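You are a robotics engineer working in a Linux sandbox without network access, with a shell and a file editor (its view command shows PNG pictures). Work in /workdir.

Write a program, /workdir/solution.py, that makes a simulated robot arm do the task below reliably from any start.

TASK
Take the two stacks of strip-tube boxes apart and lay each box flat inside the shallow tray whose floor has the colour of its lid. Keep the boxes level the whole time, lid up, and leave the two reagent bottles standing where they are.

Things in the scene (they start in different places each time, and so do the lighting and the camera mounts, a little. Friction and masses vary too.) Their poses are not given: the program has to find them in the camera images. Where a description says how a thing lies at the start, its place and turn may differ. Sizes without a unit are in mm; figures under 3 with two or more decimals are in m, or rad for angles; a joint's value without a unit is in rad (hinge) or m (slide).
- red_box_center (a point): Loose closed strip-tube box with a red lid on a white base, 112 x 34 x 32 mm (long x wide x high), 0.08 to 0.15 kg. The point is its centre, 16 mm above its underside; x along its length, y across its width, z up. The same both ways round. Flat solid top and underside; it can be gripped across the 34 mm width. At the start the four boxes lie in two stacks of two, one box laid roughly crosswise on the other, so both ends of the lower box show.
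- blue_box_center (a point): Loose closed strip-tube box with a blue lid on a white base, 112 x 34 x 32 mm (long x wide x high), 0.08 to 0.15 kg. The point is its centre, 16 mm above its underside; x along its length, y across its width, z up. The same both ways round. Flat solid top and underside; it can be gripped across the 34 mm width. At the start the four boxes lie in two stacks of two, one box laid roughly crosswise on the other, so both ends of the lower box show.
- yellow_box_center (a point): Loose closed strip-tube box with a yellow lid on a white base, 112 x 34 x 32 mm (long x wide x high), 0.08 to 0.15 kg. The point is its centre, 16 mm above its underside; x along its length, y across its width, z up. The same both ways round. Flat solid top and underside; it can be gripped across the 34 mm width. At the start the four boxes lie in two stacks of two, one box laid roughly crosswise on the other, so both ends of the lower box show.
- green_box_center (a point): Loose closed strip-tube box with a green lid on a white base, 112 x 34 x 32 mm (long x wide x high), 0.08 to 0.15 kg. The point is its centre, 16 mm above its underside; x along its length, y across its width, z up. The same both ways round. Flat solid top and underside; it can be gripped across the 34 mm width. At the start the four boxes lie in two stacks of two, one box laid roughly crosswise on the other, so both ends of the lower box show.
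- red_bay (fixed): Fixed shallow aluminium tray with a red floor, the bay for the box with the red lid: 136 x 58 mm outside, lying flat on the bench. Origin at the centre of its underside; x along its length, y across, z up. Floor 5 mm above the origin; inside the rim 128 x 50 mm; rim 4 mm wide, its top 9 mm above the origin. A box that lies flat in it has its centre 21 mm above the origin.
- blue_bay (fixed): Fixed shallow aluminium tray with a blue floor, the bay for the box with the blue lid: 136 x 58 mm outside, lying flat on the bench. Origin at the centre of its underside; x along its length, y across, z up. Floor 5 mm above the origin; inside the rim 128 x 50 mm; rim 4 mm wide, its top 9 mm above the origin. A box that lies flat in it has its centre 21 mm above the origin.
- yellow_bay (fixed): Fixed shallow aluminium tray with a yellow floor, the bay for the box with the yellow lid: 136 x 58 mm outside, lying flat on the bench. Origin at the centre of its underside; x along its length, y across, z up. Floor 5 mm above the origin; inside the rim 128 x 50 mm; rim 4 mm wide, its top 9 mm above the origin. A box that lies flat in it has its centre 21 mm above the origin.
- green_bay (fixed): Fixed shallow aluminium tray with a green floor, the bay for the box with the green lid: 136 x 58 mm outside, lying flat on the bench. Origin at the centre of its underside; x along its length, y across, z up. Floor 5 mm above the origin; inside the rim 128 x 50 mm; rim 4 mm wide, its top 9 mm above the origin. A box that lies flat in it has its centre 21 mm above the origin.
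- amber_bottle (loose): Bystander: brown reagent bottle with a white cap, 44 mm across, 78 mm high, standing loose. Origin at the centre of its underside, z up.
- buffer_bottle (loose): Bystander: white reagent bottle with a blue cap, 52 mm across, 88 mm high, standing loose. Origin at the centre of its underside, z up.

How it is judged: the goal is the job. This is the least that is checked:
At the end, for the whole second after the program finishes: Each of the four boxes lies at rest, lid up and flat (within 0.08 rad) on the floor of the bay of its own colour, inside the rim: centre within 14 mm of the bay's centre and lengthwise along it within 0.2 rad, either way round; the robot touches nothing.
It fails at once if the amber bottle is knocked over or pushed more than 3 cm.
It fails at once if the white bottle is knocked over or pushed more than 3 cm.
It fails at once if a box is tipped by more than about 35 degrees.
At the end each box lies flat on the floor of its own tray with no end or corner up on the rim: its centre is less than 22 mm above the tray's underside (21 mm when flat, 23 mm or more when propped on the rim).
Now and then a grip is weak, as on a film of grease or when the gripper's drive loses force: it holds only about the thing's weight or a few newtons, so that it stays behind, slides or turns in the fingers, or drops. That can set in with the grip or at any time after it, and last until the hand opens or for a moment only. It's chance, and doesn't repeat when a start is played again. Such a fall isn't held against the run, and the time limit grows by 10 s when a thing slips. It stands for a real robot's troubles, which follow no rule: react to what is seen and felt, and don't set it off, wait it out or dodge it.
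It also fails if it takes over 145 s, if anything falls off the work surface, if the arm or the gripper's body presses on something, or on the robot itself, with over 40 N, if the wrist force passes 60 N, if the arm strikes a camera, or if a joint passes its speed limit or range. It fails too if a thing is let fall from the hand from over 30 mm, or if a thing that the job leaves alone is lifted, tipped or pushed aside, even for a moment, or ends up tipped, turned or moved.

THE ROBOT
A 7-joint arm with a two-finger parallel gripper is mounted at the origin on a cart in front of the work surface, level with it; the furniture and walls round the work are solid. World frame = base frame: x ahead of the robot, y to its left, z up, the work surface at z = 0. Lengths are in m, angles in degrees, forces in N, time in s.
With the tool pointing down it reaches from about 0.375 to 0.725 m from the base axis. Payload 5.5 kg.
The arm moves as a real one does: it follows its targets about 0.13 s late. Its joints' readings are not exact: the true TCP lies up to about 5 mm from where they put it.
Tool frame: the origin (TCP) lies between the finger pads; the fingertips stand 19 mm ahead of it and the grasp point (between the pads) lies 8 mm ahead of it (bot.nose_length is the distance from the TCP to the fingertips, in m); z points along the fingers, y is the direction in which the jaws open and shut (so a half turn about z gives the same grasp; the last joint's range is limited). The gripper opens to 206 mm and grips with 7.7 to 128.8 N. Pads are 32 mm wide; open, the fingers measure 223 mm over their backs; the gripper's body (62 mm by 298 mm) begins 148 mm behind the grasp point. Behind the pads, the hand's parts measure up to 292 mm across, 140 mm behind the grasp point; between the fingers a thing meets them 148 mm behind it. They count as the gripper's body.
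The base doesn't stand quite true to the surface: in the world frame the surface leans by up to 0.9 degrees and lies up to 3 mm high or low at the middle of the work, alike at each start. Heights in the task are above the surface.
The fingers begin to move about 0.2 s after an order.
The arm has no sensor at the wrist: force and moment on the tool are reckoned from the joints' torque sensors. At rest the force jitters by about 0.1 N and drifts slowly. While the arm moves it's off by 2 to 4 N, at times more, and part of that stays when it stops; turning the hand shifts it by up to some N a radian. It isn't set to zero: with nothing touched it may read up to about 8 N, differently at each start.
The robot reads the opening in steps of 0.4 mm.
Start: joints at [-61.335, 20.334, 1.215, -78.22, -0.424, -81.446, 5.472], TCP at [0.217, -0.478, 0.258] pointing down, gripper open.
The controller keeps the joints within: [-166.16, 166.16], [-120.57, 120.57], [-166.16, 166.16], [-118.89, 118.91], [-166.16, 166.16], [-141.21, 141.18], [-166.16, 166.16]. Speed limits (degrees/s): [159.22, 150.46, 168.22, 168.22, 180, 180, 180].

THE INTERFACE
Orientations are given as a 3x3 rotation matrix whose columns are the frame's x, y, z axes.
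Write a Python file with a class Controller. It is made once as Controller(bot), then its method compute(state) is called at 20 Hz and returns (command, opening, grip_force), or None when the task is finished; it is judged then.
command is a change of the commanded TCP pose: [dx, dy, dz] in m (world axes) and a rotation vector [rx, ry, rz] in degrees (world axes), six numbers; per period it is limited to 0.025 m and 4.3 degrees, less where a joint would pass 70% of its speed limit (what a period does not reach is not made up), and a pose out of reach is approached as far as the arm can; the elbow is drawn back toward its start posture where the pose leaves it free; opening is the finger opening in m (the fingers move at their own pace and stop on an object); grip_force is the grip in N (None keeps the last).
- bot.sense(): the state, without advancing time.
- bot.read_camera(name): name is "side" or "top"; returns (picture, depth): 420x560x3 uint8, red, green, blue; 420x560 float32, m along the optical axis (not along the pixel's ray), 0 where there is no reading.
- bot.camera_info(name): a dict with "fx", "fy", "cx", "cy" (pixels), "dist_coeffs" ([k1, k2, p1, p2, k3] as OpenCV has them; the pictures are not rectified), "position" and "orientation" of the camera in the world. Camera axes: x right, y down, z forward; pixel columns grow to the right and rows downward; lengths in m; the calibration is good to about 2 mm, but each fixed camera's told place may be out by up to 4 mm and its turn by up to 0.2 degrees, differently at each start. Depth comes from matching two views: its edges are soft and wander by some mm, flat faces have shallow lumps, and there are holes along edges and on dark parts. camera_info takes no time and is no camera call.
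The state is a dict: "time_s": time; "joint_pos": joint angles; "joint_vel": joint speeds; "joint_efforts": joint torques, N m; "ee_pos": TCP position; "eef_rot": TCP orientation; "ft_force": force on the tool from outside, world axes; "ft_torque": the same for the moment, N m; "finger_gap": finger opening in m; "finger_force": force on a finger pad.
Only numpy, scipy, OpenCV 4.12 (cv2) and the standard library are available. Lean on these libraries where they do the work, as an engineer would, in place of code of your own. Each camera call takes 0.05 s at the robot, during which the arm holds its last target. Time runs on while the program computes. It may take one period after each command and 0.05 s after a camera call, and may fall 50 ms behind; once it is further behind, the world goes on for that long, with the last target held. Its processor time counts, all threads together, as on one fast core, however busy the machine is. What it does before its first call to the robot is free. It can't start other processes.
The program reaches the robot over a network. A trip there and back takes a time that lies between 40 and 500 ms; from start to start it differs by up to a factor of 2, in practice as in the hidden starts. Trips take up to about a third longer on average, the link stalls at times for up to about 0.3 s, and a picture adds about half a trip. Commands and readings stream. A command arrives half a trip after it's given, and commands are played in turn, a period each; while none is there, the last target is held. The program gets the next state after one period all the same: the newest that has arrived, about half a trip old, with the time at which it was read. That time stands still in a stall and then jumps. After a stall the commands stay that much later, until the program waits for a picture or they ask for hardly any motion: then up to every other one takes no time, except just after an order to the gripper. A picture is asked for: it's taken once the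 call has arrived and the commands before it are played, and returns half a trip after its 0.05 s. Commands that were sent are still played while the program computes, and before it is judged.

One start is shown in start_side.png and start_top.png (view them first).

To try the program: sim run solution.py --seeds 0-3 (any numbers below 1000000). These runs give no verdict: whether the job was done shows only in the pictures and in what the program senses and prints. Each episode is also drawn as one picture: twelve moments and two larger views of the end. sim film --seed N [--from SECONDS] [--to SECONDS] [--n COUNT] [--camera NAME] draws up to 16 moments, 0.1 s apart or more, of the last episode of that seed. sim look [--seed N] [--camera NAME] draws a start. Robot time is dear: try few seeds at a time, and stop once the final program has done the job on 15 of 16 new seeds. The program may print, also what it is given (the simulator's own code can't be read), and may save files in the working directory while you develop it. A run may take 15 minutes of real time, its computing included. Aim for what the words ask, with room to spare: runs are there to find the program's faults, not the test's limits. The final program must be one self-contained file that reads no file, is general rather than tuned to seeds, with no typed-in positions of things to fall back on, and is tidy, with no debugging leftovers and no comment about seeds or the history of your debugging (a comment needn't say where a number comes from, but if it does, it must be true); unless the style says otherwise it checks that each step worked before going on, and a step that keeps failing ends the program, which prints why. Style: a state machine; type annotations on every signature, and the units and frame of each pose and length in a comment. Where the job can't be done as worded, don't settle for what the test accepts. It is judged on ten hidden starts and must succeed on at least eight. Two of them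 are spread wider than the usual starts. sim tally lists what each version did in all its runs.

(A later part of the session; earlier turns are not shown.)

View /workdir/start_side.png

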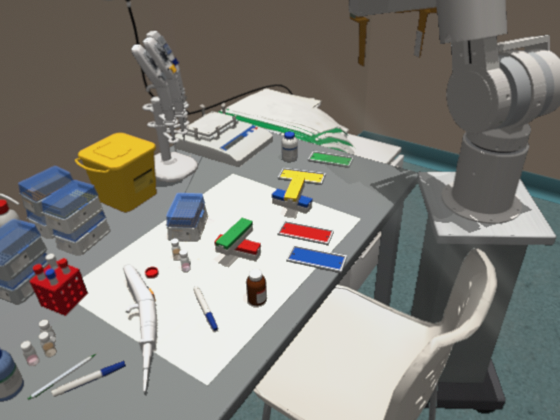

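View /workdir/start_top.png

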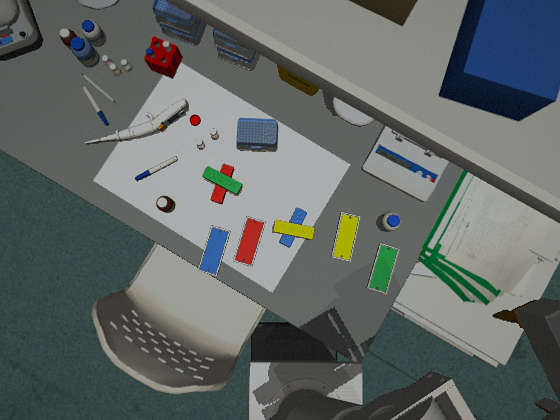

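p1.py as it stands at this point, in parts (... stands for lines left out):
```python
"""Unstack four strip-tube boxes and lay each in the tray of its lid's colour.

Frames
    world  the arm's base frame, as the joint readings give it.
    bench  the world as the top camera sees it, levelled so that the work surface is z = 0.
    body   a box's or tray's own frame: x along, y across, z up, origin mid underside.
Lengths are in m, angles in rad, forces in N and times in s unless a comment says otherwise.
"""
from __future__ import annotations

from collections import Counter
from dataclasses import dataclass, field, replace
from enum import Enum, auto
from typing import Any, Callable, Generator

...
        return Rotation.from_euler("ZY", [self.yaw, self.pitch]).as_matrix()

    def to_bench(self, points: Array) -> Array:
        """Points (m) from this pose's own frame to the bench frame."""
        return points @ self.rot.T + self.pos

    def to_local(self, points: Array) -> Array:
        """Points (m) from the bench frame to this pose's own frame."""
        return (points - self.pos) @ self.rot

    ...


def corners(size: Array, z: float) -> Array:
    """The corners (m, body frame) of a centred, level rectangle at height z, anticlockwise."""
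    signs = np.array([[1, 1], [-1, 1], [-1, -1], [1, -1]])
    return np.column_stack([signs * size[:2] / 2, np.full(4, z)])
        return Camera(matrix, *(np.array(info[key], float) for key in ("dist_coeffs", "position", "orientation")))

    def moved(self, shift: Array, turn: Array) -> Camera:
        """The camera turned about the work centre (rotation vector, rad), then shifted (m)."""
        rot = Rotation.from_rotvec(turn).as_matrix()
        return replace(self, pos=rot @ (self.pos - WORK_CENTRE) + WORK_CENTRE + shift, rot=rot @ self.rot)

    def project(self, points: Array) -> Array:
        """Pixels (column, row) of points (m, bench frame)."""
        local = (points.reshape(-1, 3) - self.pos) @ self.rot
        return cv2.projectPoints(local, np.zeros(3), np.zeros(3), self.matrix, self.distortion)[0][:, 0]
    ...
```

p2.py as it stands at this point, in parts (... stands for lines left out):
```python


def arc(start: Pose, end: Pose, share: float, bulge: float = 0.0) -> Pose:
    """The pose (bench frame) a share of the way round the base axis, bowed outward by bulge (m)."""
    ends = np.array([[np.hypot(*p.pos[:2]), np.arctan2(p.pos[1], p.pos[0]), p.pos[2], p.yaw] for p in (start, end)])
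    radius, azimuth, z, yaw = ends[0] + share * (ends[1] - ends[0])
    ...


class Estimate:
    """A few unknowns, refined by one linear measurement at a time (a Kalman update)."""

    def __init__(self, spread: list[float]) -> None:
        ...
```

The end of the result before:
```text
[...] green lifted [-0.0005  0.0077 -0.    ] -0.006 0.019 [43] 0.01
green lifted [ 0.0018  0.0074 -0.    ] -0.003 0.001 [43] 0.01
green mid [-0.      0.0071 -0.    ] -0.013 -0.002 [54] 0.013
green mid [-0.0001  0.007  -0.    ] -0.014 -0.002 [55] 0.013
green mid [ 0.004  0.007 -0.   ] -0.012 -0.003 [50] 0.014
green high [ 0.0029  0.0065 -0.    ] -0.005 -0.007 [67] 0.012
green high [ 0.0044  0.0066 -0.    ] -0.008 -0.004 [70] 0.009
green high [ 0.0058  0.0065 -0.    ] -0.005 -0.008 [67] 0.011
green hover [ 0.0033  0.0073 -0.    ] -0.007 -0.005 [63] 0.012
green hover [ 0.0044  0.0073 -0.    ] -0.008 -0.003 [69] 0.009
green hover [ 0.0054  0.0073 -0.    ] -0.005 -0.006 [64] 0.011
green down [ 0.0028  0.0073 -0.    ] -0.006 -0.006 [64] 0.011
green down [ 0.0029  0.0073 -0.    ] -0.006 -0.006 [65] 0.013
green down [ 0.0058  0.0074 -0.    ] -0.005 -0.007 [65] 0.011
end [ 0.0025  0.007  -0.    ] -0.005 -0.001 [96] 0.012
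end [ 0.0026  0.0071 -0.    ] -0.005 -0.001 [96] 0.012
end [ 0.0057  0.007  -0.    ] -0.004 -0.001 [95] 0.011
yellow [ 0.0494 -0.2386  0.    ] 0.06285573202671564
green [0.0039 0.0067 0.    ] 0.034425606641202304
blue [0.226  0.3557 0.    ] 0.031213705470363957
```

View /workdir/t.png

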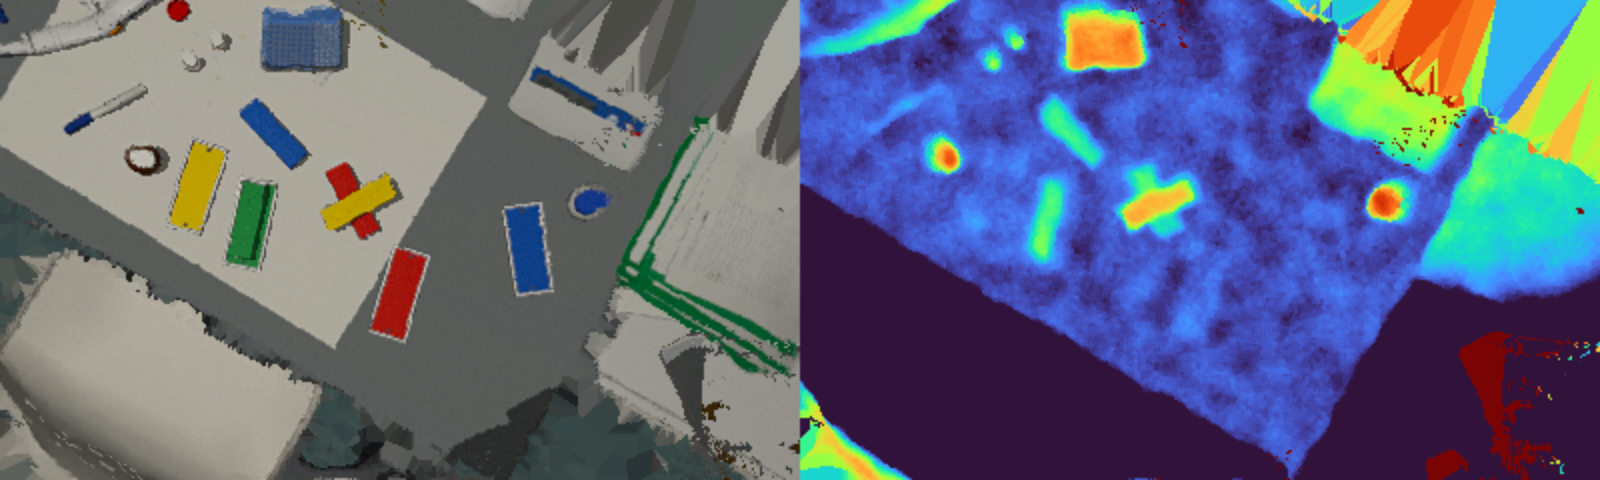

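```bash
cd /workdir; cat > solution.py <<'E'
"""Unstack four strip-tube boxes and lay each in the tray of its lid's colour.

The top camera finds trays and boxes. A box has only 8 mm of play in its tray, which is less
than the errors of the cameras and the arm together, so the held box is measured at the tray:
it is touched askew on the rim to learn its height, the side camera then tells its place, and
it counts as seated once it has been felt to sink from the rim to the floor.

Frames
    world  the arm's base frame, as the joint readings give it.
    bench  the world as the top camera sees it, levelled so that the work surface is z = 0.
    body   a box's or tray's own frame: x along, y across, z up, origin mid underside.
Lengths are in m, angles in rad, forces in N and times in s unless a comment says otherwise.
"""
from __future__ import annotations

from collections import Counter
from dataclasses import dataclass, replace
from enum import Enum, auto
from typing import Any, Callable, Generator

import cv2
import numpy as np
from scipy import ndimage
from scipy.optimize import least_squares
from scipy.spatial.transform import Rotation

Array = np.ndarray

# The things (m, body frame).
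BOX = np.array([0.112, 0.034, 0.032])
LID_SKIRT = 0.009                        # how far the lid's colour reaches down the sides
TRAY_INSIDE = np.array([0.128, 0.050])
TRAY_OUTSIDE = np.array([0.136, 0.058])
TRAY_FLOOR, TRAY_RIM = 0.005, 0.009
HUES = {"red": 1, "yellow": 30, "green": 68, "blue": 108}   # OpenCV hue, 0..180

# The plan-view grid and the work space (m, bench frame).
CELL = 0.003
GRID = np.stack(np.meshgrid(np.arange(0.15, 0.87, CELL), np.arange(-0.6, 0.6, CELL), indexing="ij"), axis=-1)
WORK_CENTRE = np.array([0.55, 0.0, 0.0])   # middle of the arm's reach, world and bench alike
SEARCH_RADII = (0.33, 0.77)                # the reach from the base axis, with some to spare
DETOUR_RADII = (0.39, 0.68)                # from the base axis; a detour stays between them
OVERHEAD = 0.45                            # anything higher is shelf or arm, not on the bench
TRAVEL_HEIGHT = 0.10                       # of the empty fingertips; keeps the wrist below the shelf
CLEARANCE = 0.022                          # over and beside whatever is passed

# The hand (m, along the tool's axes).
PAD_WIDTH, FINGER_THICKNESS = 0.032, 0.014
HAND_RADIUS = 0.19                         # round the tool axis, with some to spare
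GRIP_HEIGHT = 0.012                        # fingertips above the held box's underside
GRIP_FORCE = 20.0                          # N; a box pressed too hard slides in the pads
GAP_TOLERANCE = 0.005                      # on the finger gap that a held box gives

PERIOD = 0.05
TRAVEL_SPEED, CARRY_SPEED, NEAR_SPEED = 0.5, 0.3, 0.12   # m/s
MAX_ATTEMPTS = 4                           # for each box
MAX_BLIND_SURVEYS = 3
LAST_REDO_TIME = 120.0                     # s; a later start would not finish in time


# ---------------------------------------------------------------- geometry

def wrap(angle: Any, period: float = 2 * np.pi) -> Any:
    """The angle (or array of angles) brought within half a period of zero."""
    return (angle + period / 2) % period - period / 2


@dataclass(frozen=True)
class Pose:
    """Position (m), yaw about z, then pitch about its own y (rad); bench frame unless stated."""
    pos: Array
    yaw: float = 0.0
    pitch: float = 0.0

    @property
    def rot(self) -> Array:
        return Rotation.from_euler("ZY", [self.yaw, self.pitch]).as_matrix()

    @property
    def azimuth(self) -> float:
        return float(np.arctan2(self.pos[1], self.pos[0]))

    def to_bench(self, points: Array) -> Array:
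        """Points (m) from this pose's own frame to the bench frame."""
        return points @ self.rot.T + self.pos

    def to_local(self, points: Array) -> Array:
        """Points (m) from the bench frame to this pose's own frame."""
        return (points - self.pos) @ self.rot

    def nudged(self, along: float = 0.0, across: float = 0.0, up: float = 0.0,
               yaw: float = 0.0, pitch: float = 0.0) -> Pose:
        """This pose shifted (m, level axes at its yaw) and turned (rad)."""
        pos = Pose(self.pos, self.yaw).to_bench(np.array([along, across, up]))
        return Pose(pos, self.yaw + yaw, self.pitch + pitch)

    def at_height(self, z: float) -> Pose:
        """This pose at height z (m, bench frame)."""
        return replace(self, pos=np.append(self.pos[:2], z))


def corners(size: Array, z: float = 0.0) -> Array:
    """The corners (m, body frame) of a centred, level rectangle at height z, anticlockwise."""
    signs = np.array([[1, 1], [-1, 1], [-1, -1], [1, -1]])
    return np.column_stack([signs * size[:2] / 2, np.full(4, z)])


def footprint(poses: list[Pose], size: Array) -> Array:
    """The grid cells under a rectangle of that size (m) at any of the poses (bench frame)."""
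    mask = np.zeros(GRID.shape[:2], np.uint8)
    for pose in poses:
        cells = (pose.to_bench(corners(size))[:, :2] - GRID[0, 0]) / CELL
        cv2.fillConvexPoly(mask, np.round(cells[:, ::-1]).astype(np.int32), 1)
    return mask > 0


def overlaps(box: Pose, tray: Pose) -> bool:
    """Whether a box lies over any part of a tray (both bench frame)."""
    return bool(np.any(footprint([box], BOX) & footprint([tray], TRAY_OUTSIDE)))


def arc(start: Pose, end: Pose, share: float, bulge: float = 0.0) -> Pose:
    """The pose (bench frame) a share of the way round the base axis, bowed outward by bulge (m)."""
    first, last = (np.array([np.hypot(*p.pos[:2]), p.azimuth, p.pos[2], p.yaw, p.pitch]) for p in (start, end))
    radius, azimuth, z, yaw, pitch = first + share * (last - first)
    radius += bulge * np.sin(np.pi * share)
    return Pose(np.array([radius * np.cos(azimuth), radius * np.sin(azimuth), z]), yaw, pitch)


def choose_turns(box: Pose, tray: Pose) -> tuple[Pose, Pose]:
    """Both poses (bench frame), each either way round, for a short turn within the wrist's range."""
    options = []
    for flip in (-np.pi, 0.0, np.pi):
        tray_yaw = tray.azimuth + wrap(tray.yaw - tray.azimuth, np.pi) + flip
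        box_yaw = tray_yaw + wrap(box.yaw - tray_yaw, np.pi)
        options.append((max(abs(tray_yaw - tray.azimuth), abs(box_yaw - box.azimuth)), box_yaw, tray_yaw))
    twist, box_yaw, tray_yaw = min(options)
    if twist > np.radians(135):
        box_yaw = box.azimuth + wrap(box.yaw - box.azimuth, np.pi)
    return Pose(box.pos, box_yaw, box.pitch * np.cos(box_yaw - box.yaw)), Pose(tray.pos, tray_yaw)


# ---------------------------------------------------------------- vision

@dataclass(frozen=True)
class Camera:
    """A camera model; pos (m) and rot are its pose: world frame as told, bench frame once levelled."""
    matrix: Array
    distortion: Array
    pos: Array
    rot: Array

    @staticmethod
    def from_info(info: dict[str, Any]) -> Camera:
        matrix = np.array([[info["fx"], 0, info["cx"]], [0, info["fy"], info["cy"]], [0, 0, 1]])
        return Camera(matrix, *(np.array(info[key], float) for key in ("dist_coeffs", "position", "orientation")))

    def moved(self, shift: Array, turn: Array) -> Camera:
        """The camera turned about the work centre (rotation vector, rad), then shifted (m)."""
        rot = Rotation.from_rotvec(turn).as_matrix()
        return replace(self, pos=rot @ (self.pos - WORK_CENTRE) + WORK_CENTRE + shift, rot=rot @ self.rot)

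    def project(self, points: Array) -> Array:
        """Pixels (column, row) of points (m, bench frame)."""
        local = (points.reshape(-1, 3) - self.pos) @ self.rot
        return cv2.projectPoints(local, np.zeros(3), np.zeros(3), self.matrix, self.distortion)[0][:, 0]

    def cloud(self, depth: Array) -> Array:
        """The point (m, frame of pos) behind each pixel of a depth picture; NaN in the holes."""
        pixels = np.indices(depth.shape, dtype=np.float32)[::-1].reshape(2, -1).T
        rays = cv2.convertPointsToHomogeneous(cv2.undistortPoints(pixels[:, None], self.matrix, self.distortion))
        rays = rays.reshape(*depth.shape, 3) @ self.rot.T
        return self.pos + rays * np.where(depth > 0, depth, np.nan)[..., None]


@dataclass(frozen=True)
class View:
    """An RGB picture and its depth (m along the optical axis), with the camera that took them."""
    camera: Camera
    picture: Array
    depth: Array


def fit_surface(cloud: Array) -> Array:
    """The work surface in a cloud's frame: slopes along x and y, and height (m) at the work centre."""
    points = cloud[::3, ::3].reshape(-1, 3)
    reach = np.hypot(points[:, 0], points[:, 1])
    points = points[(np.abs(points[:, 2]) < 0.025) & (reach > SEARCH_RADII[0]) & (reach < SEARCH_RADII[1])]
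    design = np.column_stack([points[:, :2] - WORK_CENTRE[:2], np.ones(len(points))])
    return least_squares(lambda plane: design @ plane - points[:, 2], np.zeros(3), loss="cauchy", f_scale=0.003).x


def colour_mask(picture: Array, colour: str) -> Array:
    """Where an RGB picture has the colour of a lid or tray floor."""
    hue, saturation, value = cv2.split(cv2.cvtColor(picture, cv2.COLOR_RGB2HSV))
    return (np.abs(wrap(hue.astype(np.int16) - HUES[colour], 180)) < 11) & (saturation > 115) & (value > 30)


def chroma(picture: Array, colour: str) -> Array:
    """How far each pixel of an RGB picture leans to the colour, lit or shaded; zero on greys."""
    red, green, blue = cv2.split(picture.astype(np.float32))
    lean = {"red": red - green, "yellow": (red + green) / 2 - blue, "green": green - red, "blue": blue - red}
    return lean[colour] / (picture.max(axis=-1) + 10.0)


Segments = list[tuple[Array, Array]]   # end points, m, body frame
Outline = Callable[[Camera, Pose], Segments]


def lid_outline(camera: Camera, pose: Pose) -> Segments:
    """The silhouette of the lid of a box at the pose (bench frame)."""
    points = np.vstack([corners(BOX, BOX[2]), corners(BOX, BOX[2] - LID_SKIRT)])
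    hull = cv2.convexHull(camera.project(pose.to_bench(points)).astype(np.float32), returnPoints=False)[:, 0]
    return list(zip(points[hull], points[np.roll(hull, 1)]))


def tray_outline(camera: Camera, pose: Pose) -> Segments:
    """The outline of the visible floor of a tray at the pose (bench frame); the near rim hides some."""
    eye, floor, segments = pose.to_local(camera.pos), corners(TRAY_INSIDE), []
    for start, end in zip(floor, np.roll(floor, 1, axis=0)):
        middle = (start + end) / 2
        lift = np.array([0, 0, TRAY_RIM if (eye - middle) @ middle > 0 else TRAY_FLOOR])
        segments.append((start + lift, end + lift))
    return segments


@dataclass(frozen=True)
class Edges:
    """Points on an outline (m, body frame), with their normals and places in a picture (px)."""
    points: Array
    normals: Array
    pixels: Array

    def misfit(self, camera: Camera, pose: Pose) -> Array:
        """The distance (px) of each seen edge from where the pose (bench frame) puts it."""
        if not len(self.points):
            return np.zeros(0)
        return np.sum((camera.project(pose.to_bench(self.points)) - self.pixels) * self.normals, axis=1)


def find_edges(view: View, colour: str, outline: Outline, pose: Pose, reach: float) -> Edges:
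    """Where the colour ends, within reach (px) of the outline expected at the pose (bench frame)."""
    segments = outline(view.camera, pose)
    centre = view.camera.project(pose.to_bench(np.mean(segments, axis=(0, 1))))[0]
    points, normals = [], []
    for start, end in segments:
        first, last = view.camera.project(pose.to_bench(np.array([start, end])))
        length = max(np.linalg.norm(last - first), 1e-6)
        normal = (last - first)[::-1] * [1, -1] / length
        for share in np.arange(1.2, length - 1.0) / length:
            points.append(start + share * (end - start))
            normals.append(normal * np.sign(normal @ (first - centre)))
    points, normals = np.array(points), np.array(normals)
    expected = view.camera.project(pose.to_bench(points))

    spacing, blur = 0.25, 12   # px between samples; samples across a blurred edge
    offsets = np.arange(-reach - spacing * blur / 2, reach + spacing * (blur / 2 + 1), spacing)
    samples = (expected[:, None] + offsets[:, None] * normals[:, None]).astype(np.float32)
    strips = cv2.remap(view.picture, samples, None, cv2.INTER_LINEAR)
    level, inside = chroma(strips, colour), colour_mask(strips, colour)
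    fall = (level[:, :-blur] - level[:, blur:]) * (inside[:, :-blur] & ~inside[:, blur:])
    window = fall.argmax(axis=1)[:, None] + np.arange(blur)
    slope = np.maximum(np.take_along_axis(-np.diff(level, axis=1), window, axis=1), 1e-6)
    found = np.average(offsets[window] + spacing / 2, weights=slope, axis=1)
    good = fall.max(axis=1) > 0.25
    return Edges(points[good], normals[good], (expected + found[:, None] * normals)[good])


def solve(misfit: Callable[[Array], Array], start: Array, spread: Array) -> Array:
    """The step that best explains the edges (Cauchy loss, px), given how large it is likely to be."""
    def residuals(scaled: Array) -> Array:
        errors = misfit(scaled * spread)
        return np.concatenate([np.sign(errors) * np.sqrt(np.log1p(errors ** 2)), scaled])

    scaled = np.divide(start, spread, out=np.zeros(len(spread)), where=spread > 0)
    return least_squares(residuals, scaled, xtol=1e-3, ftol=1e-3).x * spread


def fit_pose(view: View, colour: str, outline: Outline, guess: Pose, spread: list[float]) -> tuple[Pose, int]:
    """The pose (bench frame) that fits the colour's edges, and how many edge points agree with it.

    spread is how far the guess may be out: along, across, up (m), yaw, pitch (rad).
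    """
    step = np.zeros(5)
    for reach in (5.0, 3.0, 2.0):
        edges = find_edges(view, colour, outline, guess.nudged(*step), reach)
        step = solve(lambda trial: edges.misfit(view.camera, guess.nudged(*trial)), step, np.array(spread))
    pose = guess.nudged(*step)
    return pose, int(np.sum(np.abs(edges.misfit(view.camera, pose)) < 1.0))


MIN_EDGE_POINTS = 25   # for a fit to be believed


def register(view: View, trays: dict[str, Pose]) -> Camera:
    """The view's camera, corrected to see the trays (bench frame) where the top camera does."""
    spread = np.repeat([0.008, 0.005], 3)   # shift (m), turn (rad)
    step = np.zeros(6)
    for reach in (6.0, 3.0, 2.0):
        moved = replace(view, camera=view.camera.moved(*np.split(step, 2)))
        marks = [(find_edges(moved, colour, tray_outline, tray, reach), tray) for colour, tray in trays.items()]

        def misfit(trial: Array) -> Array:
            camera = view.camera.moved(*np.split(trial, 2))
            return np.concatenate([edges.misfit(camera, tray) for edges, tray in marks])

        step = solve(misfit, step, spread)
    return view.camera.moved(*np.split(step, 2))


def match_rectangle(patch: Array, size: Array) -> tuple[float, tuple[int, int], float]:
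    """The best fit of a rectangle (m) to a patch of grid cells: fill less overspill, cell, yaw."""
    border = 0.012   # m
    x, y = np.mgrid[-30:31, -30:31] * CELL
    best = (-np.inf, (0, 0), 0.0)
    for yaw in np.radians(np.arange(-90, 90, 4)):
        beyond = np.maximum(np.abs(x * np.cos(yaw) + y * np.sin(yaw)) - size[0] / 2,
                            np.abs(y * np.cos(yaw) - x * np.sin(yaw)) - size[1] / 2)
        inner, ring = beyond < 0, (beyond >= 0) & (beyond < border)
        scores = cv2.filter2D(patch.astype(np.float32), -1, inner / inner.sum() - ring / ring.sum(),
                              borderType=cv2.BORDER_CONSTANT)
        best = max(best, (float(scores.max()), np.unravel_index(scores.argmax(), scores.shape), yaw))
    return best


def fill_gaps(values: Array, gaps: Array) -> Array:
    """The array with each gap filled from the nearest place that is not one."""
    return values[tuple(ndimage.distance_transform_edt(gaps, return_distances=False, return_indices=True))]


class PlanView:
    """The top camera's picture redrawn on the grid: colours, and heights (m, bench frame)."""

    def __init__(self, view: View, hand: Pose) -> None:
        depth = cv2.medianBlur(fill_gaps(view.depth, view.depth <= 0), 3)
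        cloud = view.camera.cloud(depth)
        surface = fit_surface(cloud)
        cloud[..., 2] -= (cloud[..., :2] - WORK_CENTRE[:2]) @ surface[:2] + surface[2]
        # Along the edges of the shelf and the arm the depth gives points in mid-air.
        steep = cv2.morphologyEx(depth, cv2.MORPH_GRADIENT, np.ones((9, 9))).ravel() > 0.15

        points = cloud.reshape(-1, 3)
        cells = np.round((points[:, :2] - GRID[0, 0]) / CELL).astype(int)
        on_grid = np.all((cells >= 0) & (cells < GRID.shape[:2]), axis=1)
        of_hand = (np.linalg.norm(points[:, :2] - hand.pos[:2], axis=1) < HAND_RADIUS) & (points[:, 2] > BOX[2] * 2)
        usable = np.flatnonzero(on_grid & ~of_hand & (points[:, 2] < OVERHEAD) & ~(steep & (points[:, 2] > 0.02)))
        usable = usable[np.argsort(points[usable, 2])]   # the highest point in a cell is written last
        source = np.full(GRID.shape[:2], -1)
        source[tuple(cells[usable].T)] = usable
        source = fill_gaps(source, source < 0)
        self.height = points[source, 2]
        self.picture = view.picture.reshape(-1, 3)[source]

    def rectangles(self, colour: str, heights: tuple[float, float], size: Array) -> list[Pose]:
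        """Where (bench frame) the colour fills a rectangle (m) between those heights, best first."""
        labels, _ = ndimage.label(colour_mask(self.picture, colour)
                                  & (self.height > heights[0]) & (self.height < heights[1]))
        found = []
        for label, area in enumerate(ndimage.find_objects(labels), start=1):
            patch = labels[area] == label
            if patch.sum() * CELL ** 2 > 0.6 * size[0] * size[1]:
                score, cell, yaw = match_rectangle(patch, size)
                centre = GRID[area][cell]
                if score > 0.5 and SEARCH_RADII[0] < np.linalg.norm(centre) < SEARCH_RADII[1]:
                    found.append((score, Pose(np.append(centre, 0.0), yaw)))
        return [pose for _, pose in sorted(found, key=lambda item: -item[0])]

    def find_tray(self, colour: str) -> Pose | None:
        """The rough pose (bench frame) of the empty tray of that colour."""
        return next(iter(self.rectangles(colour, (-0.02, 0.024), TRAY_INSIDE)), None)

    def find_box(self, colour: str) -> Pose | None:
        """The rough pose (bench frame) of the box of that colour, if nothing lies across it."""
        for pose in self.rectangles(colour, (0.019, 0.11), BOX):
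            lid = footprint([pose], BOX * [0.75, 0.5, 1])
            around = footprint([pose], BOX + 0.05) & ~footprint([pose], BOX + 0.025)
            along = (GRID[lid] - pose.pos[:2]) @ pose.rot[:2, 0]
            slope, top = np.polyfit(along, self.height[lid], 1)
            if top - np.percentile(self.height[around], 30) > BOX[2] / 2:
                pitch = -np.arctan(slope) if abs(slope) > 0.17 else 0.0   # less may be lumps in the depth
                return Pose(pose.pos, pose.yaw, pitch).at_height(top - BOX[2])
        return None

    def remove(self, box: Pose) -> None:
        """Take a box (bench frame) that is being lifted out of the heights."""
        cells = footprint([box], BOX + 0.025)
        self.height[cells] = np.minimum(self.height[cells], box.pos[2])

    def route(self, start: Pose, end: Pose, size: Array, lowest: float) -> tuple[float, float]:
        """A low, short way for a thing of that size (m): its height (m, bench z) and bulge (m)."""
        options = []
        for bulge in np.linspace(-0.15, 0.15, 11):
            way = [arc(start, end, share, bulge) for share in np.linspace(0, 1, 25)]
            radii = np.array([np.hypot(*pose.pos[:2]) for pose in way])
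            if bulge and (radii.min() < min(*radii[[0, -1]], DETOUR_RADII[0])
                          or radii.max() > max(*radii[[0, -1]], DETOUR_RADII[1])):
                continue
            tallest = self.height[footprint(way, size[:2] + 2 * CLEARANCE)].max()
            height = max(tallest + CLEARANCE, lowest)
            options.append((height + 0.15 * abs(bulge), height, bulge))
        return min(options)[1:]

    def finger_room(self, box: Pose) -> tuple[float, float]:
        """Where along a box (m, body frame) to put the fingers, and how wide (m), to touch nothing."""
        tall = (self.height > box.pos[2] + GRIP_HEIGHT + 0.008) & ~footprint([box], BOX + 0.018)
        options = [(along, opening) for along in (0.0, 0.012, -0.012, 0.024, -0.024)
                   for opening in (0.074, 0.062, 0.052)]

        def crowding(option: tuple[float, float]) -> int:
            size = np.array([PAD_WIDTH, option[1] + 2 * FINGER_THICKNESS]) + 0.012
            return max(int(np.sum(tall & footprint([box.nudged(along=option[0])], size))), 3)

        return min(options, key=crowding)


# ---------------------------------------------------------------- motion

Command = tuple[Array, float, float]   # TCP step (m and degrees, world axes), opening (m), grip (N)
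Motion = Generator[Command, None, Any]


class Fault(Exception):
    """A step that has failed for good; it ends the program."""


class Estimate:
    """A few unknowns, refined by one linear measurement at a time (a Kalman update)."""

    def __init__(self, spread: list[float]) -> None:
        self.value, self.covariance = np.zeros(len(spread)), np.diag(np.square(spread))

    def update(self, row: Array, surprise: float, noise: float) -> None:
        gain = self.covariance @ row / (row @ self.covariance @ row + noise ** 2)
        self.value = self.value + gain * surprise
        self.covariance = self.covariance - np.outer(gain, row @ self.covariance)


class Hand:
    """Moves the hand. Its poses are those of the fingertips in the bench frame, x along the pads."""

    def __init__(self, state: dict[str, Any], nose: float, level: Array) -> None:
        self.state = state
        self.nose = nose                               # m, from the TCP to the fingertips
        self.level = level                             # turns world axes into bench axes
        self.offset = Estimate([0.007, 0.007])         # m, bench x and y less what the joints give
        self.sag = Estimate([0.005, 0.006, 0.006])     # likewise for z: m at the work centre, slopes
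        self.opening = float(state["finger_gap"])      # m, as ordered
        self.tcp, self.tcp_rot = state["ee_pos"], state["eef_rot"]   # as commanded; m, world frame

    @staticmethod
    def sag_row(pos: Array) -> Array:
        return np.append(1.0, pos[:2] - WORK_CENTRE[:2])

    def correction(self, pos: Array) -> Array:
        """What is added (m, bench frame) to a position that the joints give."""
        return np.append(self.offset.value, self.sag.value @ self.sag_row(pos))

    def learn_height(self, error: float) -> None:
        """Take in that the fingertips are truly higher by error (m) than they were thought to be."""
        self.sag.update(self.sag_row(self.pose.pos), error, 0.001)

    def to_bench(self, tcp: Array, tcp_rot: Array) -> Pose:
        """The fingertips' pose (bench frame) for a TCP pose (m, world frame)."""
        pos = self.level @ (tcp + self.nose * tcp_rot[:, 2] - WORK_CENTRE) + WORK_CENTRE
        along, azimuth = self.level @ tcp_rot[:, 0], np.arctan2(pos[1], pos[0])
        yaw = azimuth + wrap(np.arctan2(along[1], along[0]) - azimuth)
        return Pose(pos + self.correction(pos), yaw, -np.arcsin(along[2]))

    @property
    def pose(self) -> Pose:
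        return self.to_bench(self.state["ee_pos"], self.state["eef_rot"])

    @property
    def target(self) -> Pose:
        return self.to_bench(self.tcp, self.tcp_rot)

    @property
    def time(self) -> float:
        return self.state["time_s"]

    @property
    def spans_box(self) -> bool:
        return abs(self.state["finger_gap"] - BOX[1]) < GAP_TOLERANCE

    def hold(self) -> Command:
        return np.zeros(6), self.opening, GRIP_FORCE

    def step_to(self, pose: Pose) -> Command:
        """The command that brings the target to the pose (bench frame) in one period."""
        rot = self.level.T @ pose.rot @ np.diag([1, -1, -1])
        tips = self.level.T @ (pose.pos - self.correction(pose.pos) - WORK_CENTRE) + WORK_CENTRE
        tcp = tips - self.nose * rot[:, 2]
        step = np.append(tcp - self.tcp, Rotation.from_matrix(rot @ self.tcp_rot.T).as_rotvec(degrees=True))
        self.tcp, self.tcp_rot = tcp, rot
        return step, self.opening, GRIP_FORCE

    def glide(self, goal: Pose, speed: float, bulge: float = 0.0) -> Motion:
        """Move the target smoothly to the goal (bench frame) at up to speed (m/s), bowed by bulge (m)."""
        acceleration, turn_rate = 1.0, 1.3   # m/s^2, rad/s
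        start = self.target
        way = [arc(start, goal, share, bulge).pos for share in np.linspace(0, 1, 13)]
        length = np.linalg.norm(np.diff(way, axis=0), axis=1).max() * (len(way) - 1)
        turn = np.hypot(goal.yaw - start.yaw, goal.pitch - start.pitch)
        duration = max(1.5 * length / speed, np.sqrt(6 * length / acceleration), 1.5 * turn / turn_rate, np.sqrt(turn))
        for phase in np.linspace(0, 1, int(duration / PERIOD) + 2)[1:]:
            yield self.step_to(arc(start, goal, phase ** 2 * (3 - 2 * phase), bulge))

    def settle(self, tolerance: float) -> Motion:
        """Wait until the arm rests within tolerance (m) of its target; returns whether it does."""
        deadline = self.time + 2.0
        while self.time < deadline:
            before = self.state
            yield self.hold()
            pos, elapsed = self.state["ee_pos"], self.time - before["time_s"]
            still = np.linalg.norm(pos - before["ee_pos"]) < 4 * tolerance * elapsed
            turn = Rotation.from_matrix(self.tcp_rot @ self.state["eef_rot"].T).magnitude()
            if still and np.linalg.norm(pos - self.tcp) < tolerance and turn < 5 * tolerance:
                return True
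        return False

    def move(self, goal: Pose, speed: float, bulge: float = 0.0, tolerance: float = 0.003) -> Motion:
        """Go to the goal (bench frame) and stop within tolerance (m) of it."""
        for _ in range(3):
            yield from self.glide(goal, speed, bulge)
            if (yield from self.settle(tolerance)):
                return
            # The arm does not make up for a step it could not take: start again from where it is.
            self.tcp, self.tcp_rot, bulge = self.state["ee_pos"], self.state["eef_rot"], 0.0
        raise Fault(f"the arm does not reach {goal.pos.round(3)}")

    def set_fingers(self, opening: float) -> Motion:
        """Order an opening (m) and wait until the fingers are there or have closed on something."""
        closing, firm, deadline = opening < self.state["finger_gap"], 0, self.time + 3.0
        self.opening = opening
        while firm < 3 and abs(self.state["finger_gap"] - opening) > 0.002 and self.time < deadline:
            before = self.state
            yield self.hold()
            if closing and self.time > before["time_s"]:
                stopped = abs(self.state["finger_gap"] - before["finger_gap"]) < 0.0005
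                firm = firm + 1 if stopped and self.state["finger_force"] > 0.2 else 0

    def feel_down(self, depth: float) -> Motion:
        """Creep down by up to depth (m) until the hand bears on something, then ease off at once.

        Returns the fingertips' pose (bench frame) at the touch, or None if there was none.
        """
        speed, lead, contact = 0.0045, 0.0017, 5.0   # m/s; m the target may run ahead of the arm; N
        pose, forces = self.target, []
        lowest, deadline = pose.pos[2] - depth, self.time + 2.0 + 2 * depth / speed
        while self.pose.pos[2] > lowest and self.time < deadline:
            forces.append(self.state["ft_force"][2])
            if forces[-1] - np.median(forces[-20:]) > contact:
                touch = self.pose
                yield self.step_to(pose.at_height(touch.pos[2] + 0.0015))
                return touch
            z = max(pose.pos[2] - speed * PERIOD, self.pose.pos[2] - lead)
            pose = pose.at_height(min(z, pose.pos[2]))
            yield self.step_to(pose)
        return None


# ---------------------------------------------------------------- the task

class State(Enum):
    CALIBRATE = auto()    # level the cameras and find the trays
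    PARK = auto()         # take the hand out of the top camera's view
    SURVEY = auto()       # check the boxes laid so far and choose the next
    APPROACH = auto()     # go over that box
    GAUGE = auto()        # once only: touch its lid to learn the fingertips' height
    GRASP = auto()
    CARRY = auto()
    TOUCH_RIM = auto()    # touch the box askew on the rim to learn its height
    ALIGN = auto()        # centre it over the tray by the side camera
    SEAT = auto()         # feel it sink to the floor
    RELEASE = auto()
    DONE = auto()


HOLDING = (State.CARRY, State.TOUCH_RIM, State.ALIGN, State.SEAT)
Step = Generator[Command, None, State]


class Controller:
    """The state machine. A state's handler yields a command each period and returns the next state."""

    def __init__(self, bot: Any) -> None:
        self.bot = bot
        self.handlers: dict[State, Callable[[], Step]] = {
            State.CALIBRATE: self.calibrate, State.PARK: self.park, State.SURVEY: self.survey,
            State.APPROACH: self.approach, State.GAUGE: self.gauge, State.GRASP: self.grasp,
            State.CARRY: self.carry, State.TOUCH_RIM: self.touch_rim, State.ALIGN: self.align,
            State.SEAT: self.seat, State.RELEASE: self.release}
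        self.cameras = {name: Camera.from_info(bot.camera_info(name)) for name in ("top", "side")}
        self.hand = Hand(bot.sense(), bot.nose_length, np.eye(3))
        self.parked = self.hand.pose.at_height(TRAVEL_HEIGHT)   # bench frame, below the start pose
        self.plan: PlanView
        self.trays: dict[str, Pose] = {}                        # bench frame
        self.attempts: Counter[str] = Counter()
        self.felt_seated: set[str] = set()
        self.gauged = False

        # The box in work.
        self.colour = ""
        self.box = self.tray = self.parked          # bench frame, each turned as the hand takes it
        self.grip = Pose(np.zeros(3))               # the fingertips in the box's body frame
        self.opening = 0.0                          # m, of the fingers beside the box
        self.on_rim = False                         # whether its height is known from the rim

        self.enter(State.CALIBRATE)

    def enter(self, state: State) -> None:
        self.state = state
        if state is not State.DONE:
            self.step = self.handlers[state]()

    def compute(self, state: dict[str, Any]) -> Command | None:
        self.hand.state = state
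        if self.state in HOLDING and state["finger_gap"] < BOX[1] / 2:
            self.report(f"the {self.colour} box has slipped out of the fingers")
            self.enter(State.PARK)
        while self.state is not State.DONE:
            try:
                return next(self.step)
            except StopIteration as finished:
                self.enter(finished.value)
            except Fault as fault:
                self.report(f"giving up in {self.state.name}: {fault}")
                self.enter(State.DONE)
        return None

    def report(self, message: str) -> None:
        print(f"{self.hand.time:5.1f} s: {message}")

    # ---- perception

    def look(self, name: str) -> View:
        return View(self.cameras[name], *self.bot.read_camera(name))

    def locate_box(self, colour: str, top: View, side: View) -> Pose | None:
        """The pose (bench frame) of an uncovered box."""
        rough = self.plan.find_box(colour)
        if rough is None:
            return None
        if not rough.pitch:
            on_tray = any(overlaps(rough, tray) for tray in self.trays.values())
            rests = (TRAY_FLOOR if on_tray else 0.0) + BOX[2] * np.arange(3)
            nearest = rests[np.abs(rests - rough.pos[2]).argmin()]
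            rough = rough.at_height(nearest) if abs(nearest - rough.pos[2]) < 0.009 else rough
        # From above, a lid has no edge against the floor of its own tray.
        view = side if overlaps(rough, self.trays[colour]) else top
        pose, support = fit_pose(view, colour, lid_outline, rough, [0.004, 0.004, 0, 0.08, 0])
        return pose if support >= MIN_EDGE_POINTS else rough

    def lies_in_tray(self, colour: str, box: Pose) -> bool:
        """Whether the box (bench frame) is seen level and inside its tray's rim."""
        extent = np.abs(self.trays[colour].to_local(box.to_bench(corners(BOX)))).max(axis=0)
        return bool(np.all(extent[:2] < TRAY_INSIDE / 2 + 0.001) and box.pos[2] < 2 * TRAY_RIM and not box.pitch)

    def held_box(self, hand: Pose) -> Pose:
        """Where the held box is, for a pose of the fingertips (both bench frame)."""
        turned = hand.nudged(pitch=-self.grip.pitch)
        return replace(turned, pos=turned.to_bench(-self.grip.pos))

    def hand_for(self, box: Pose) -> Pose:
        """Where the fingertips must be, for a pose of the held box (both bench frame)."""
        return Pose(box.to_bench(self.grip.pos), box.yaw, box.pitch + self.grip.pitch)

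    def regrip(self, box: Pose, hand: Pose) -> None:
        """Take in that the held box is at that pose with the fingertips at this (bench frame)."""
        self.grip = Pose(box.to_local(hand.pos), 0.0, hand.pitch - box.pitch)

    def see_held_box(self, guesses: list[Pose], spread: list[float]) -> Pose | None:
        """The held box's pose (bench frame) by the side camera, starting from each of the guesses."""
        side = self.look("side")
        fits = [fit_pose(side, self.colour, lid_outline, guess, spread) for guess in guesses]
        most = max(support for _, support in fits)
        return next((pose for pose, support in fits if support >= max(0.85 * most, MIN_EDGE_POINTS)), None)

    # ---- states

    def calibrate(self) -> Step:
        views = {name: self.look(name) for name in self.cameras}
        slope = np.mean([fit_surface(view.camera.cloud(view.depth)) for view in views.values()], axis=0)
        turn = np.array([-slope[1], slope[0], 0.0])
        self.hand.level = Rotation.from_rotvec(turn).as_matrix()
        self.cameras = {name: camera.moved(np.zeros(3), turn) for name, camera in self.cameras.items()}

        for _ in range(MAX_BLIND_SURVEYS):
            top = self.look("top")
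            self.plan = PlanView(top, self.hand.pose)
            for colour in HUES.keys() - self.trays.keys():
                rough = self.plan.find_tray(colour)
                if rough is not None:
                    tray, support = fit_pose(top, colour, tray_outline, rough, [0.01, 0.01, 0, 0.1, 0])
                    if support >= 2 * MIN_EDGE_POINTS:
                        self.trays[colour] = tray
            if len(self.trays) == len(HUES):
                self.trays = dict(sorted(self.trays.items()))
                self.cameras["side"] = register(replace(views["side"], camera=self.cameras["side"]), self.trays)
                yield from self.hand.move(self.parked, CARRY_SPEED, tolerance=0.01)
                return State.SURVEY
        raise Fault(f"no tray found for {sorted(HUES.keys() - self.trays.keys())}")

    def travel(self, goal: Pose) -> Motion:
        """Take the empty hand over everything in its way to above the goal (bench frame)."""
        start, size = self.hand.target, np.array([PAD_WIDTH, self.hand.opening + 2 * FINGER_THICKNESS])
        height, bulge = self.plan.route(start, goal, size, max(TRAVEL_HEIGHT, goal.pos[2]))
        yield from self.hand.glide(start.at_height(height), CARRY_SPEED)
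        yield from self.hand.move(goal.at_height(height), TRAVEL_SPEED, bulge, tolerance=0.008)

    def park(self) -> Step:
        yield from self.travel(self.parked)
        return State.SURVEY

    def survey(self) -> Step:
        for _ in range(MAX_BLIND_SURVEYS):
            top, side = self.look("top"), self.look("side")
            self.plan = PlanView(top, self.hand.pose)
            boxes = {colour: box for colour in HUES if (box := self.locate_box(colour, top, side)) is not None}
            laid = {colour for colour, box in boxes.items() if self.lies_in_tray(colour, box)}
            waiting = [colour for colour in boxes if colour not in laid]
            doubtful = sorted(laid - self.felt_seated)
            if waiting:
                return self.take_on(max(waiting, key=lambda colour: boxes[colour].pos[2]), boxes)
            if len(laid) == len(HUES):
                if not doubtful:
                    self.report("all four boxes are seated in their trays")
                elif self.hand.time < LAST_REDO_TIME:
                    return self.take_on(doubtful[0], boxes)
                else:
                    self.report(f"out of time: {doubtful} seen in the tray but not felt to be seated")
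                return State.DONE
            yield self.hand.hold()
        raise Fault(f"no upright, uncovered box found for {sorted(HUES.keys() - laid)}")

    def take_on(self, colour: str, boxes: dict[str, Pose]) -> State:
        """Make that box, of those seen (bench frame), the one in work."""
        self.attempts[colour] += 1
        if self.attempts[colour] > MAX_ATTEMPTS:
            raise Fault(f"the {colour} box is not seated after {MAX_ATTEMPTS} attempts")
        self.report(f"fetching the {colour} box, attempt {self.attempts[colour]}")
        self.colour = colour
        self.felt_seated.discard(colour)
        self.box, self.tray = choose_turns(boxes[colour], self.trays[colour])
        along, self.opening = self.plan.finger_room(self.box)
        self.grip = Pose(np.array([along, 0.0, GRIP_HEIGHT + (PAD_WIDTH / 2) * abs(np.sin(self.box.pitch))]))
        return State.APPROACH

    def approach(self) -> Step:
        self.hand.opening = self.opening if self.gauged else 0.0
        yield from self.travel(self.hand_for(self.box.nudged(up=BOX[2] + 0.01)))
        return State.GRASP if self.gauged else State.GAUGE

    def gauge(self) -> Step:
        lid, margin = self.box.nudged(up=BOX[2]), 0.011   # m the lid's height may be out
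        yield from self.hand.move(lid.nudged(up=margin), NEAR_SPEED)
        touch = yield from self.hand.feel_down(2 * margin)
        if touch is None:
            self.report(f"the {self.colour} box's lid is not where it was seen")
            return State.PARK
        self.hand.learn_height(lid.pos[2] - touch.pos[2])
        self.gauged = True
        yield from self.hand.move(lid.nudged(up=0.008), NEAR_SPEED, tolerance=0.005)
        return State.GRASP

    def grasp(self) -> Step:
        yield from self.hand.set_fingers(self.opening)
        yield from self.hand.move(self.hand_for(self.box), NEAR_SPEED)
        yield from self.hand.set_fingers(0.0)
        if not self.hand.spans_box:
            self.report(f"the fingers did not close on the {self.colour} box")
            return State.RELEASE
        self.grip = self.grip.nudged(up=self.hand.pose.pos[2] - self.hand_for(self.box).pos[2])
        self.plan.remove(self.box)
        return State.CARRY

    def carry(self) -> Step:
        height, bulge = self.plan.route(self.box, self.tray, BOX, max(self.box.pos[2], TRAY_RIM) + CLEARANCE + 0.01)
        lifted = Pose(self.box.pos, self.box.yaw).at_height(height)
        yield from self.hand.move(self.hand_for(lifted), NEAR_SPEED, tolerance=0.008)
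        yield from self.hand.move(self.hand_for(self.tray.at_height(height)), CARRY_SPEED, bulge, tolerance=0.004)

        hand = self.hand.pose
        expected = self.held_box(hand)
        slips = [(0, 0), (-0.012, 0), (-0.006, 0.25), (-0.006, -0.25), (-0.01, 0.5), (-0.01, -0.5)]   # m up, rad
        seen = self.see_held_box([expected.nudged(up=up, pitch=pitch) for up, pitch in slips],
                                 [0.01, 0, 0.01, 0.01, 0.2])
        if seen is not None and (seen.pos[2] < expected.pos[2] - 0.007 or abs(seen.pitch) > 0.05):
            self.report(f"the {self.colour} box has shifted in the fingers")
            self.regrip(replace(seen, yaw=expected.yaw), hand)
            yield from self.hand.move(self.hand_for(self.tray.at_height(height)), NEAR_SPEED)
        return State.TOUCH_RIM

    def touch_rim(self) -> Step:
        askew, margin = np.radians(17), 0.008   # both ends reach over the rim; m its height may be out
        crosswise = self.tray.nudged(yaw=askew * np.sign(self.tray.azimuth - self.tray.yaw))
        yield from self.hand.move(self.hand_for(crosswise.at_height(TRAY_RIM + margin)), NEAR_SPEED)
        touch = yield from self.hand.feel_down(2 * margin)
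        self.on_rim = touch is not None
        if touch is None:
            self.report(f"the {self.colour} box was not felt on the rim")
            return State.RELEASE
        error = TRAY_RIM - self.held_box(touch).pos[2]
        before = self.hand.pose
        if abs(error) < 0.005:   # more means that the box has slid in the fingers
            self.hand.learn_height(error)
        touch = touch.nudged(up=self.hand.pose.pos[2] - before.pos[2])
        self.regrip(self.held_box(touch).at_height(TRAY_RIM), touch)
        yield from self.hand.glide(self.hand_for(crosswise.at_height(TRAY_RIM + 0.004)), NEAR_SPEED)
        return State.ALIGN

    def align(self) -> Step:
        hover = self.tray.at_height(TRAY_RIM + 0.004)
        for attempt in range(3):
            yield from self.hand.move(self.hand_for(hover), NEAR_SPEED, tolerance=0.002)
            expected = self.held_box(self.hand.pose)
            seen = self.see_held_box([expected.nudged(along=along) for along in (0, 0.012, -0.012)],
                                     [0.01, 0.01, 0, 0.01, 0.05])
            if seen is None:
                self.report(f"the side camera does not make out the {self.colour} box")
                continue
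            error = expected.to_local(seen.pos)
            if attempt == 0:
                # Across, the jaws centre the box; along, it is out by the errors at pick and place.
                self.hand.offset.update(seen.rot[:2, 1], error[1], 0.002)
                self.hand.offset.update(seen.rot[:2, 0] - self.box.rot[:2, 0], error[0], 0.004)
            self.regrip(Pose(seen.pos, expected.yaw, expected.pitch), self.hand.pose)
            if np.linalg.norm(error) < 0.003:
                break
        yield from self.hand.move(self.hand_for(self.tray.at_height(TRAY_RIM + 0.003)), NEAR_SPEED, tolerance=0.002)
        return State.SEAT

    def seat(self) -> Step:
        touch = yield from self.hand.feel_down(TRAY_RIM - TRAY_FLOOR + 0.007)
        if touch is not None and abs(self.held_box(touch).pos[2] - TRAY_FLOOR) < (TRAY_RIM - TRAY_FLOOR) / 2:
            self.felt_seated.add(self.colour)
        else:
            self.report(f"the {self.colour} box was not felt on the floor of its tray")
        return State.RELEASE

    def release(self) -> Step:
        opening = min(self.plan.finger_room(self.held_box(self.hand.pose))[1], 0.062)
        yield from self.hand.set_fingers(opening)
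        if self.hand.state["finger_gap"] < BOX[1] + GAP_TOLERANCE:
            raise Fault("the fingers do not open")
        return State.PARK
E
cat > hook.py <<'E'

import pickle as _pk
_C=Controller
class _Bot:
    def __init__(s,b,o): s.b=b; s.o=o
    def __getattr__(s,k): return getattr(s.b,k)
    def read_camera(s,n):
        r=s.b.read_camera(n); s.o.pics.append((n,s.o.hand.time,s.o.state.name,s.o.colour,r)); return r
class Controller(_C):
    def __init__(s,bot):
        s.pics=[];s.log=[];s.low=False;s.fits=[]
        np.set_printoptions(precision=1,suppress=True)
        super().__init__(_Bot(bot,s),)
        f=s.hand.feel_down
        def fd(d):
            t=s.hand.time;r=yield from f(d)
            print('     touch',s.state.name,None if r is None else round((r.pos[2] if s.state is State.GAUGE else s.held_box(r).pos[2])*1e3,1),'in',round(s.hand.time-t,1));return r
        s.hand.feel_down=fd
    def see_held_box(s,g,sp):
        r=super().see_held_box(g,sp)
        if r is not None:
            n=fit_pose(View(s.cameras['side'],*s.pics[-1][4]),s.colour,lid_outline,r,sp)[1]
            s.fits.append((len(s.pics)-1,r.pos,r.yaw,r.pitch))
            print('     seen',s.state.name,g[0].to_local(r.pos)*1e3,'pitch',round(r.pitch,3),'n',n,'z',round(r.pos[2],3))
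        return r
    def lies_in_tray(s,c,b):
        r=super().lies_in_tray(c,b);t=s.trays[c]
        if overlaps(b,t) and c==s.colour: print('     intray',c,r,t.to_local(b.pos)*1e3,round(wrap(b.yaw-t.yaw,np.pi),3),round(b.pitch,2),'top',t.to_local(s.plan.find_box(c).pos)*1e3)
        return r
    def take_on(s,c,b):
        r=super().take_on(c,b);print('     box',s.box.pos*1e3,round(s.box.yaw,2),round(s.box.pitch,2),'tray',s.tray.pos*1e3,round(s.tray.yaw,2),s.grip.pos[0],s.opening,'off',s.hand.offset.value*1e3);return r
    def dump(s):
        k='%.0f'%(s.bot.camera_info('top')['position'][0]*1e5)
        _pk.dump(dict(log=s.log,pics=s.pics,fits=s.fits,cams={c:vars(v) for c,v in s.cameras.items()},trays={c:vars(v) for c,v in s.trays.items()}),open(f'/workdir/d/r{k}.pkl','wb'));print('dump',k)
    def compute(s,st):
        r=super().compute(st);s.log.append((s.state.name,st,s.hand.tcp,s.hand.opening))
        low=s.state in HOLDING and st['finger_force']<12
        if low and not s.low: print('     lowforce',round(st['time_s'],1),s.state.name,st['finger_force'],st['finger_gap'])
        s.low=low
        if r is None: s.dump()
        return r
E
cat solution.py hook.py > dev.py; sim run dev.py --seeds 0-1
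```

```text
seed 0: ran (95.27 s, 1.43 s of it while the program computed)
  peaks (forces smoothed over 0.04 s; joint_speed as a share of its limit): {'wrist_N': 30.23, 'joint_speed': 0.33}
  printed:
      2.0 s: fetching the yellow box, attempt 1
         box [560.9  62.3  32. ] -1.08 0.0 tray [587.6 302.5   0. ] -0.3 0.0 0.074 off [0. 0.]
         touch GAUGE 61.7 in 3.7
         seen CARRY [ 9.4  0.  -1. ] pitch -0.025 n 79 z 0.089
         touch TOUCH_RIM 6.6 in 3.1
         seen ALIGN [ 3.3  8.1 -0. ] pitch -0.01 n 81 z 0.015
         seen ALIGN [ 1.4 -0.8  0. ] pitch -0.01 n 80 z 0.012
         touch SEAT 5.1 in 3.1
         intray yellow True [ 0.  -0.2  5. ] -0.023 0.0 top [0.3 0.6 1.9]
     30.7 s: fetching the green box, attempt 1
         box [668.5 188.8  32. ] -0.76 0.0 tray [531.7 222.2   0. ] -0.2 0.0 0.074 off [4.4 6.9]
         seen CARRY [ 1. -0.  4.] pitch -0.026 n 73 z 0.068
         touch TOUCH_RIM 7.8 in 2.4
         seen ALIGN [-2.1 -0.1  0. ] pitch -0.014 n 70 z 0.014
         touch SEAT 5.1 in 2.3
         intray green True [ 0.7 -0.5  5. ] -0.015 0.0 top [-0.7 -0.3  2.7]
     51.4 s: fetching the red box, attempt 1
         box [566.3  69.3   0. ] 0.46 0.0 tray [428.1   0.2   0. ] -0.29 0.0 0.074 off [3.9 6.8]
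         seen CARRY [ 3.7 -0.   1.6] pitch -0.001 n 65 z 0.043
         touch TOUCH_RIM 7.5 in 2.8
         seen ALIGN [ 2.3 -0.9 -0. ] pitch -0.009 n 63 z 0.013
         touch SEAT 5.2 in 2.3
         intray red True [ 0.7 -1.3  5. ] -0.014 0.0 top [-1.  -3.6  4.2]
     70.1 s: fetching the blue box, attempt 1
         box [665.6 187.2   0. ] 0.75 0.0 tray [ 494.2 -191.5    0. ] 0.14 0.0 0.074 off [4.9 6.1]
         seen CARRY [2.2 0.  2.2] pitch -0.017 n 55 z 0.044
         touch TOUCH_RIM 7.0 in 3.2
         seen ALIGN [ 3.  -1.4  0. ] pitch -0.007 n 55 z 0.013
         seen ALIGN [-0.3  0.8 -0. ] pitch -0.01 n 55 z 0.014
         touch SEAT 5.0 in 2.3
         intray blue True [ 0.6 -3.   5. ] -0.025 0.0 top [ 2.9 -7.  -0.9]
     93.0 s: all four boxes are seated in their trays
    dump 44514
seed 1: ran (88.78 s, 1.28 s of it while the program computed)
  peaks (forces smoothed over 0.04 s; joint_speed as a share of its limit): {'wrist_N': 26.9, 'joint_speed': 0.33}
  printed:
      1.9 s: fetching the yellow box, attempt 1
         box [660.4 244.   32. ] 1.45 0.0 tray [430.2  33.6   0. ] 0.02 0.0 0.074 off [0. 0.]
         touch GAUGE 61.3 in 3.4
         seen CARRY [-4.2 -0.  -4. ] pitch -0.026 n 49 z 0.06
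         touch TOUCH_RIM 7.3 in 2.8
         seen ALIGN [-5.3  8.8  0. ] pitch -0.01 n 67 z 0.012
         seen ALIGN [-0.5  1.5  0. ] pitch -0.005 n 68 z 0.014
         touch SEAT 5.2 in 1.9
         intray yellow True [-0.1 -2.2  5. ] -0.003 0.0 top [-4.3 -6.5  1.9]
     27.0 s: fetching the green box, attempt 1
         box [619.    5.9  32. ] -1.51 0.0 tray [450.9 269.9   0. ] -0.03 0.0 0.074 off [-4.2  8.4]
         seen CARRY [4.2 0.  2.3] pitch -0.027 n 78 z 0.067
         touch TOUCH_RIM 6.0 in 2.8
         seen ALIGN [ 2.   2.7 -0. ] pitch -0.013 n 77 z 0.014
         seen ALIGN [ 0.6 -0.1  0. ] pitch -0.011 n 77 z 0.013
         touch SEAT 5.1 in 2.5
         intray green True [-0.  -0.5  5. ] -0.003 0.0 top [ 2.2 -2.9  4. ]
     47.3 s: fetching the red box, attempt 1
         box [619.1   8.    0. ] -0.23 0.0 tray [ 430.8 -117.8    0. ] 0.27 0.0 0.074 off [-2.1  9.8]
         seen CARRY [ 1.4 -0.   2.9] pitch -0.017 n 60 z 0.044
         touch TOUCH_RIM 7.9 in 2.6
         seen ALIGN [ 1.8 -1.7 -0. ] pitch -0.021 n 60 z 0.012
         touch SEAT 5.1 in 2.1
         intray red True [ 0.1 -2.   5. ] -0.01 0.0 top [-3.1 -4.5  6.3]
     65.5 s: fetching the blue box, attempt 1
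         box [660.2 247.    0. ] -0.01 0.0 tray [571. 161.   0.] -0.05 0.0 0.074 off [-1.4  9.4]
         seen CARRY [3.1 0.  1.1] pitch -0.017 n 70 z 0.043
         touch TOUCH_RIM 7.4 in 2.5
         seen ALIGN [ 1.9  1.8 -0. ] pitch -0.002 n 69 z 0.013
         touch SEAT 5.1 in 2.7
         intray blue True [ 1.  -0.4  5. ] -0.004 0.0 top [ 5.1 -1.7  3.6]
     86.7 s: all four boxes are seated in their trays
    dump 44741
seed 0 drawn, picture: /workdir/pics/film_10_0.png
seed 1 drawn, picture: /workdir/pics/film_10_1.png
2 run
```

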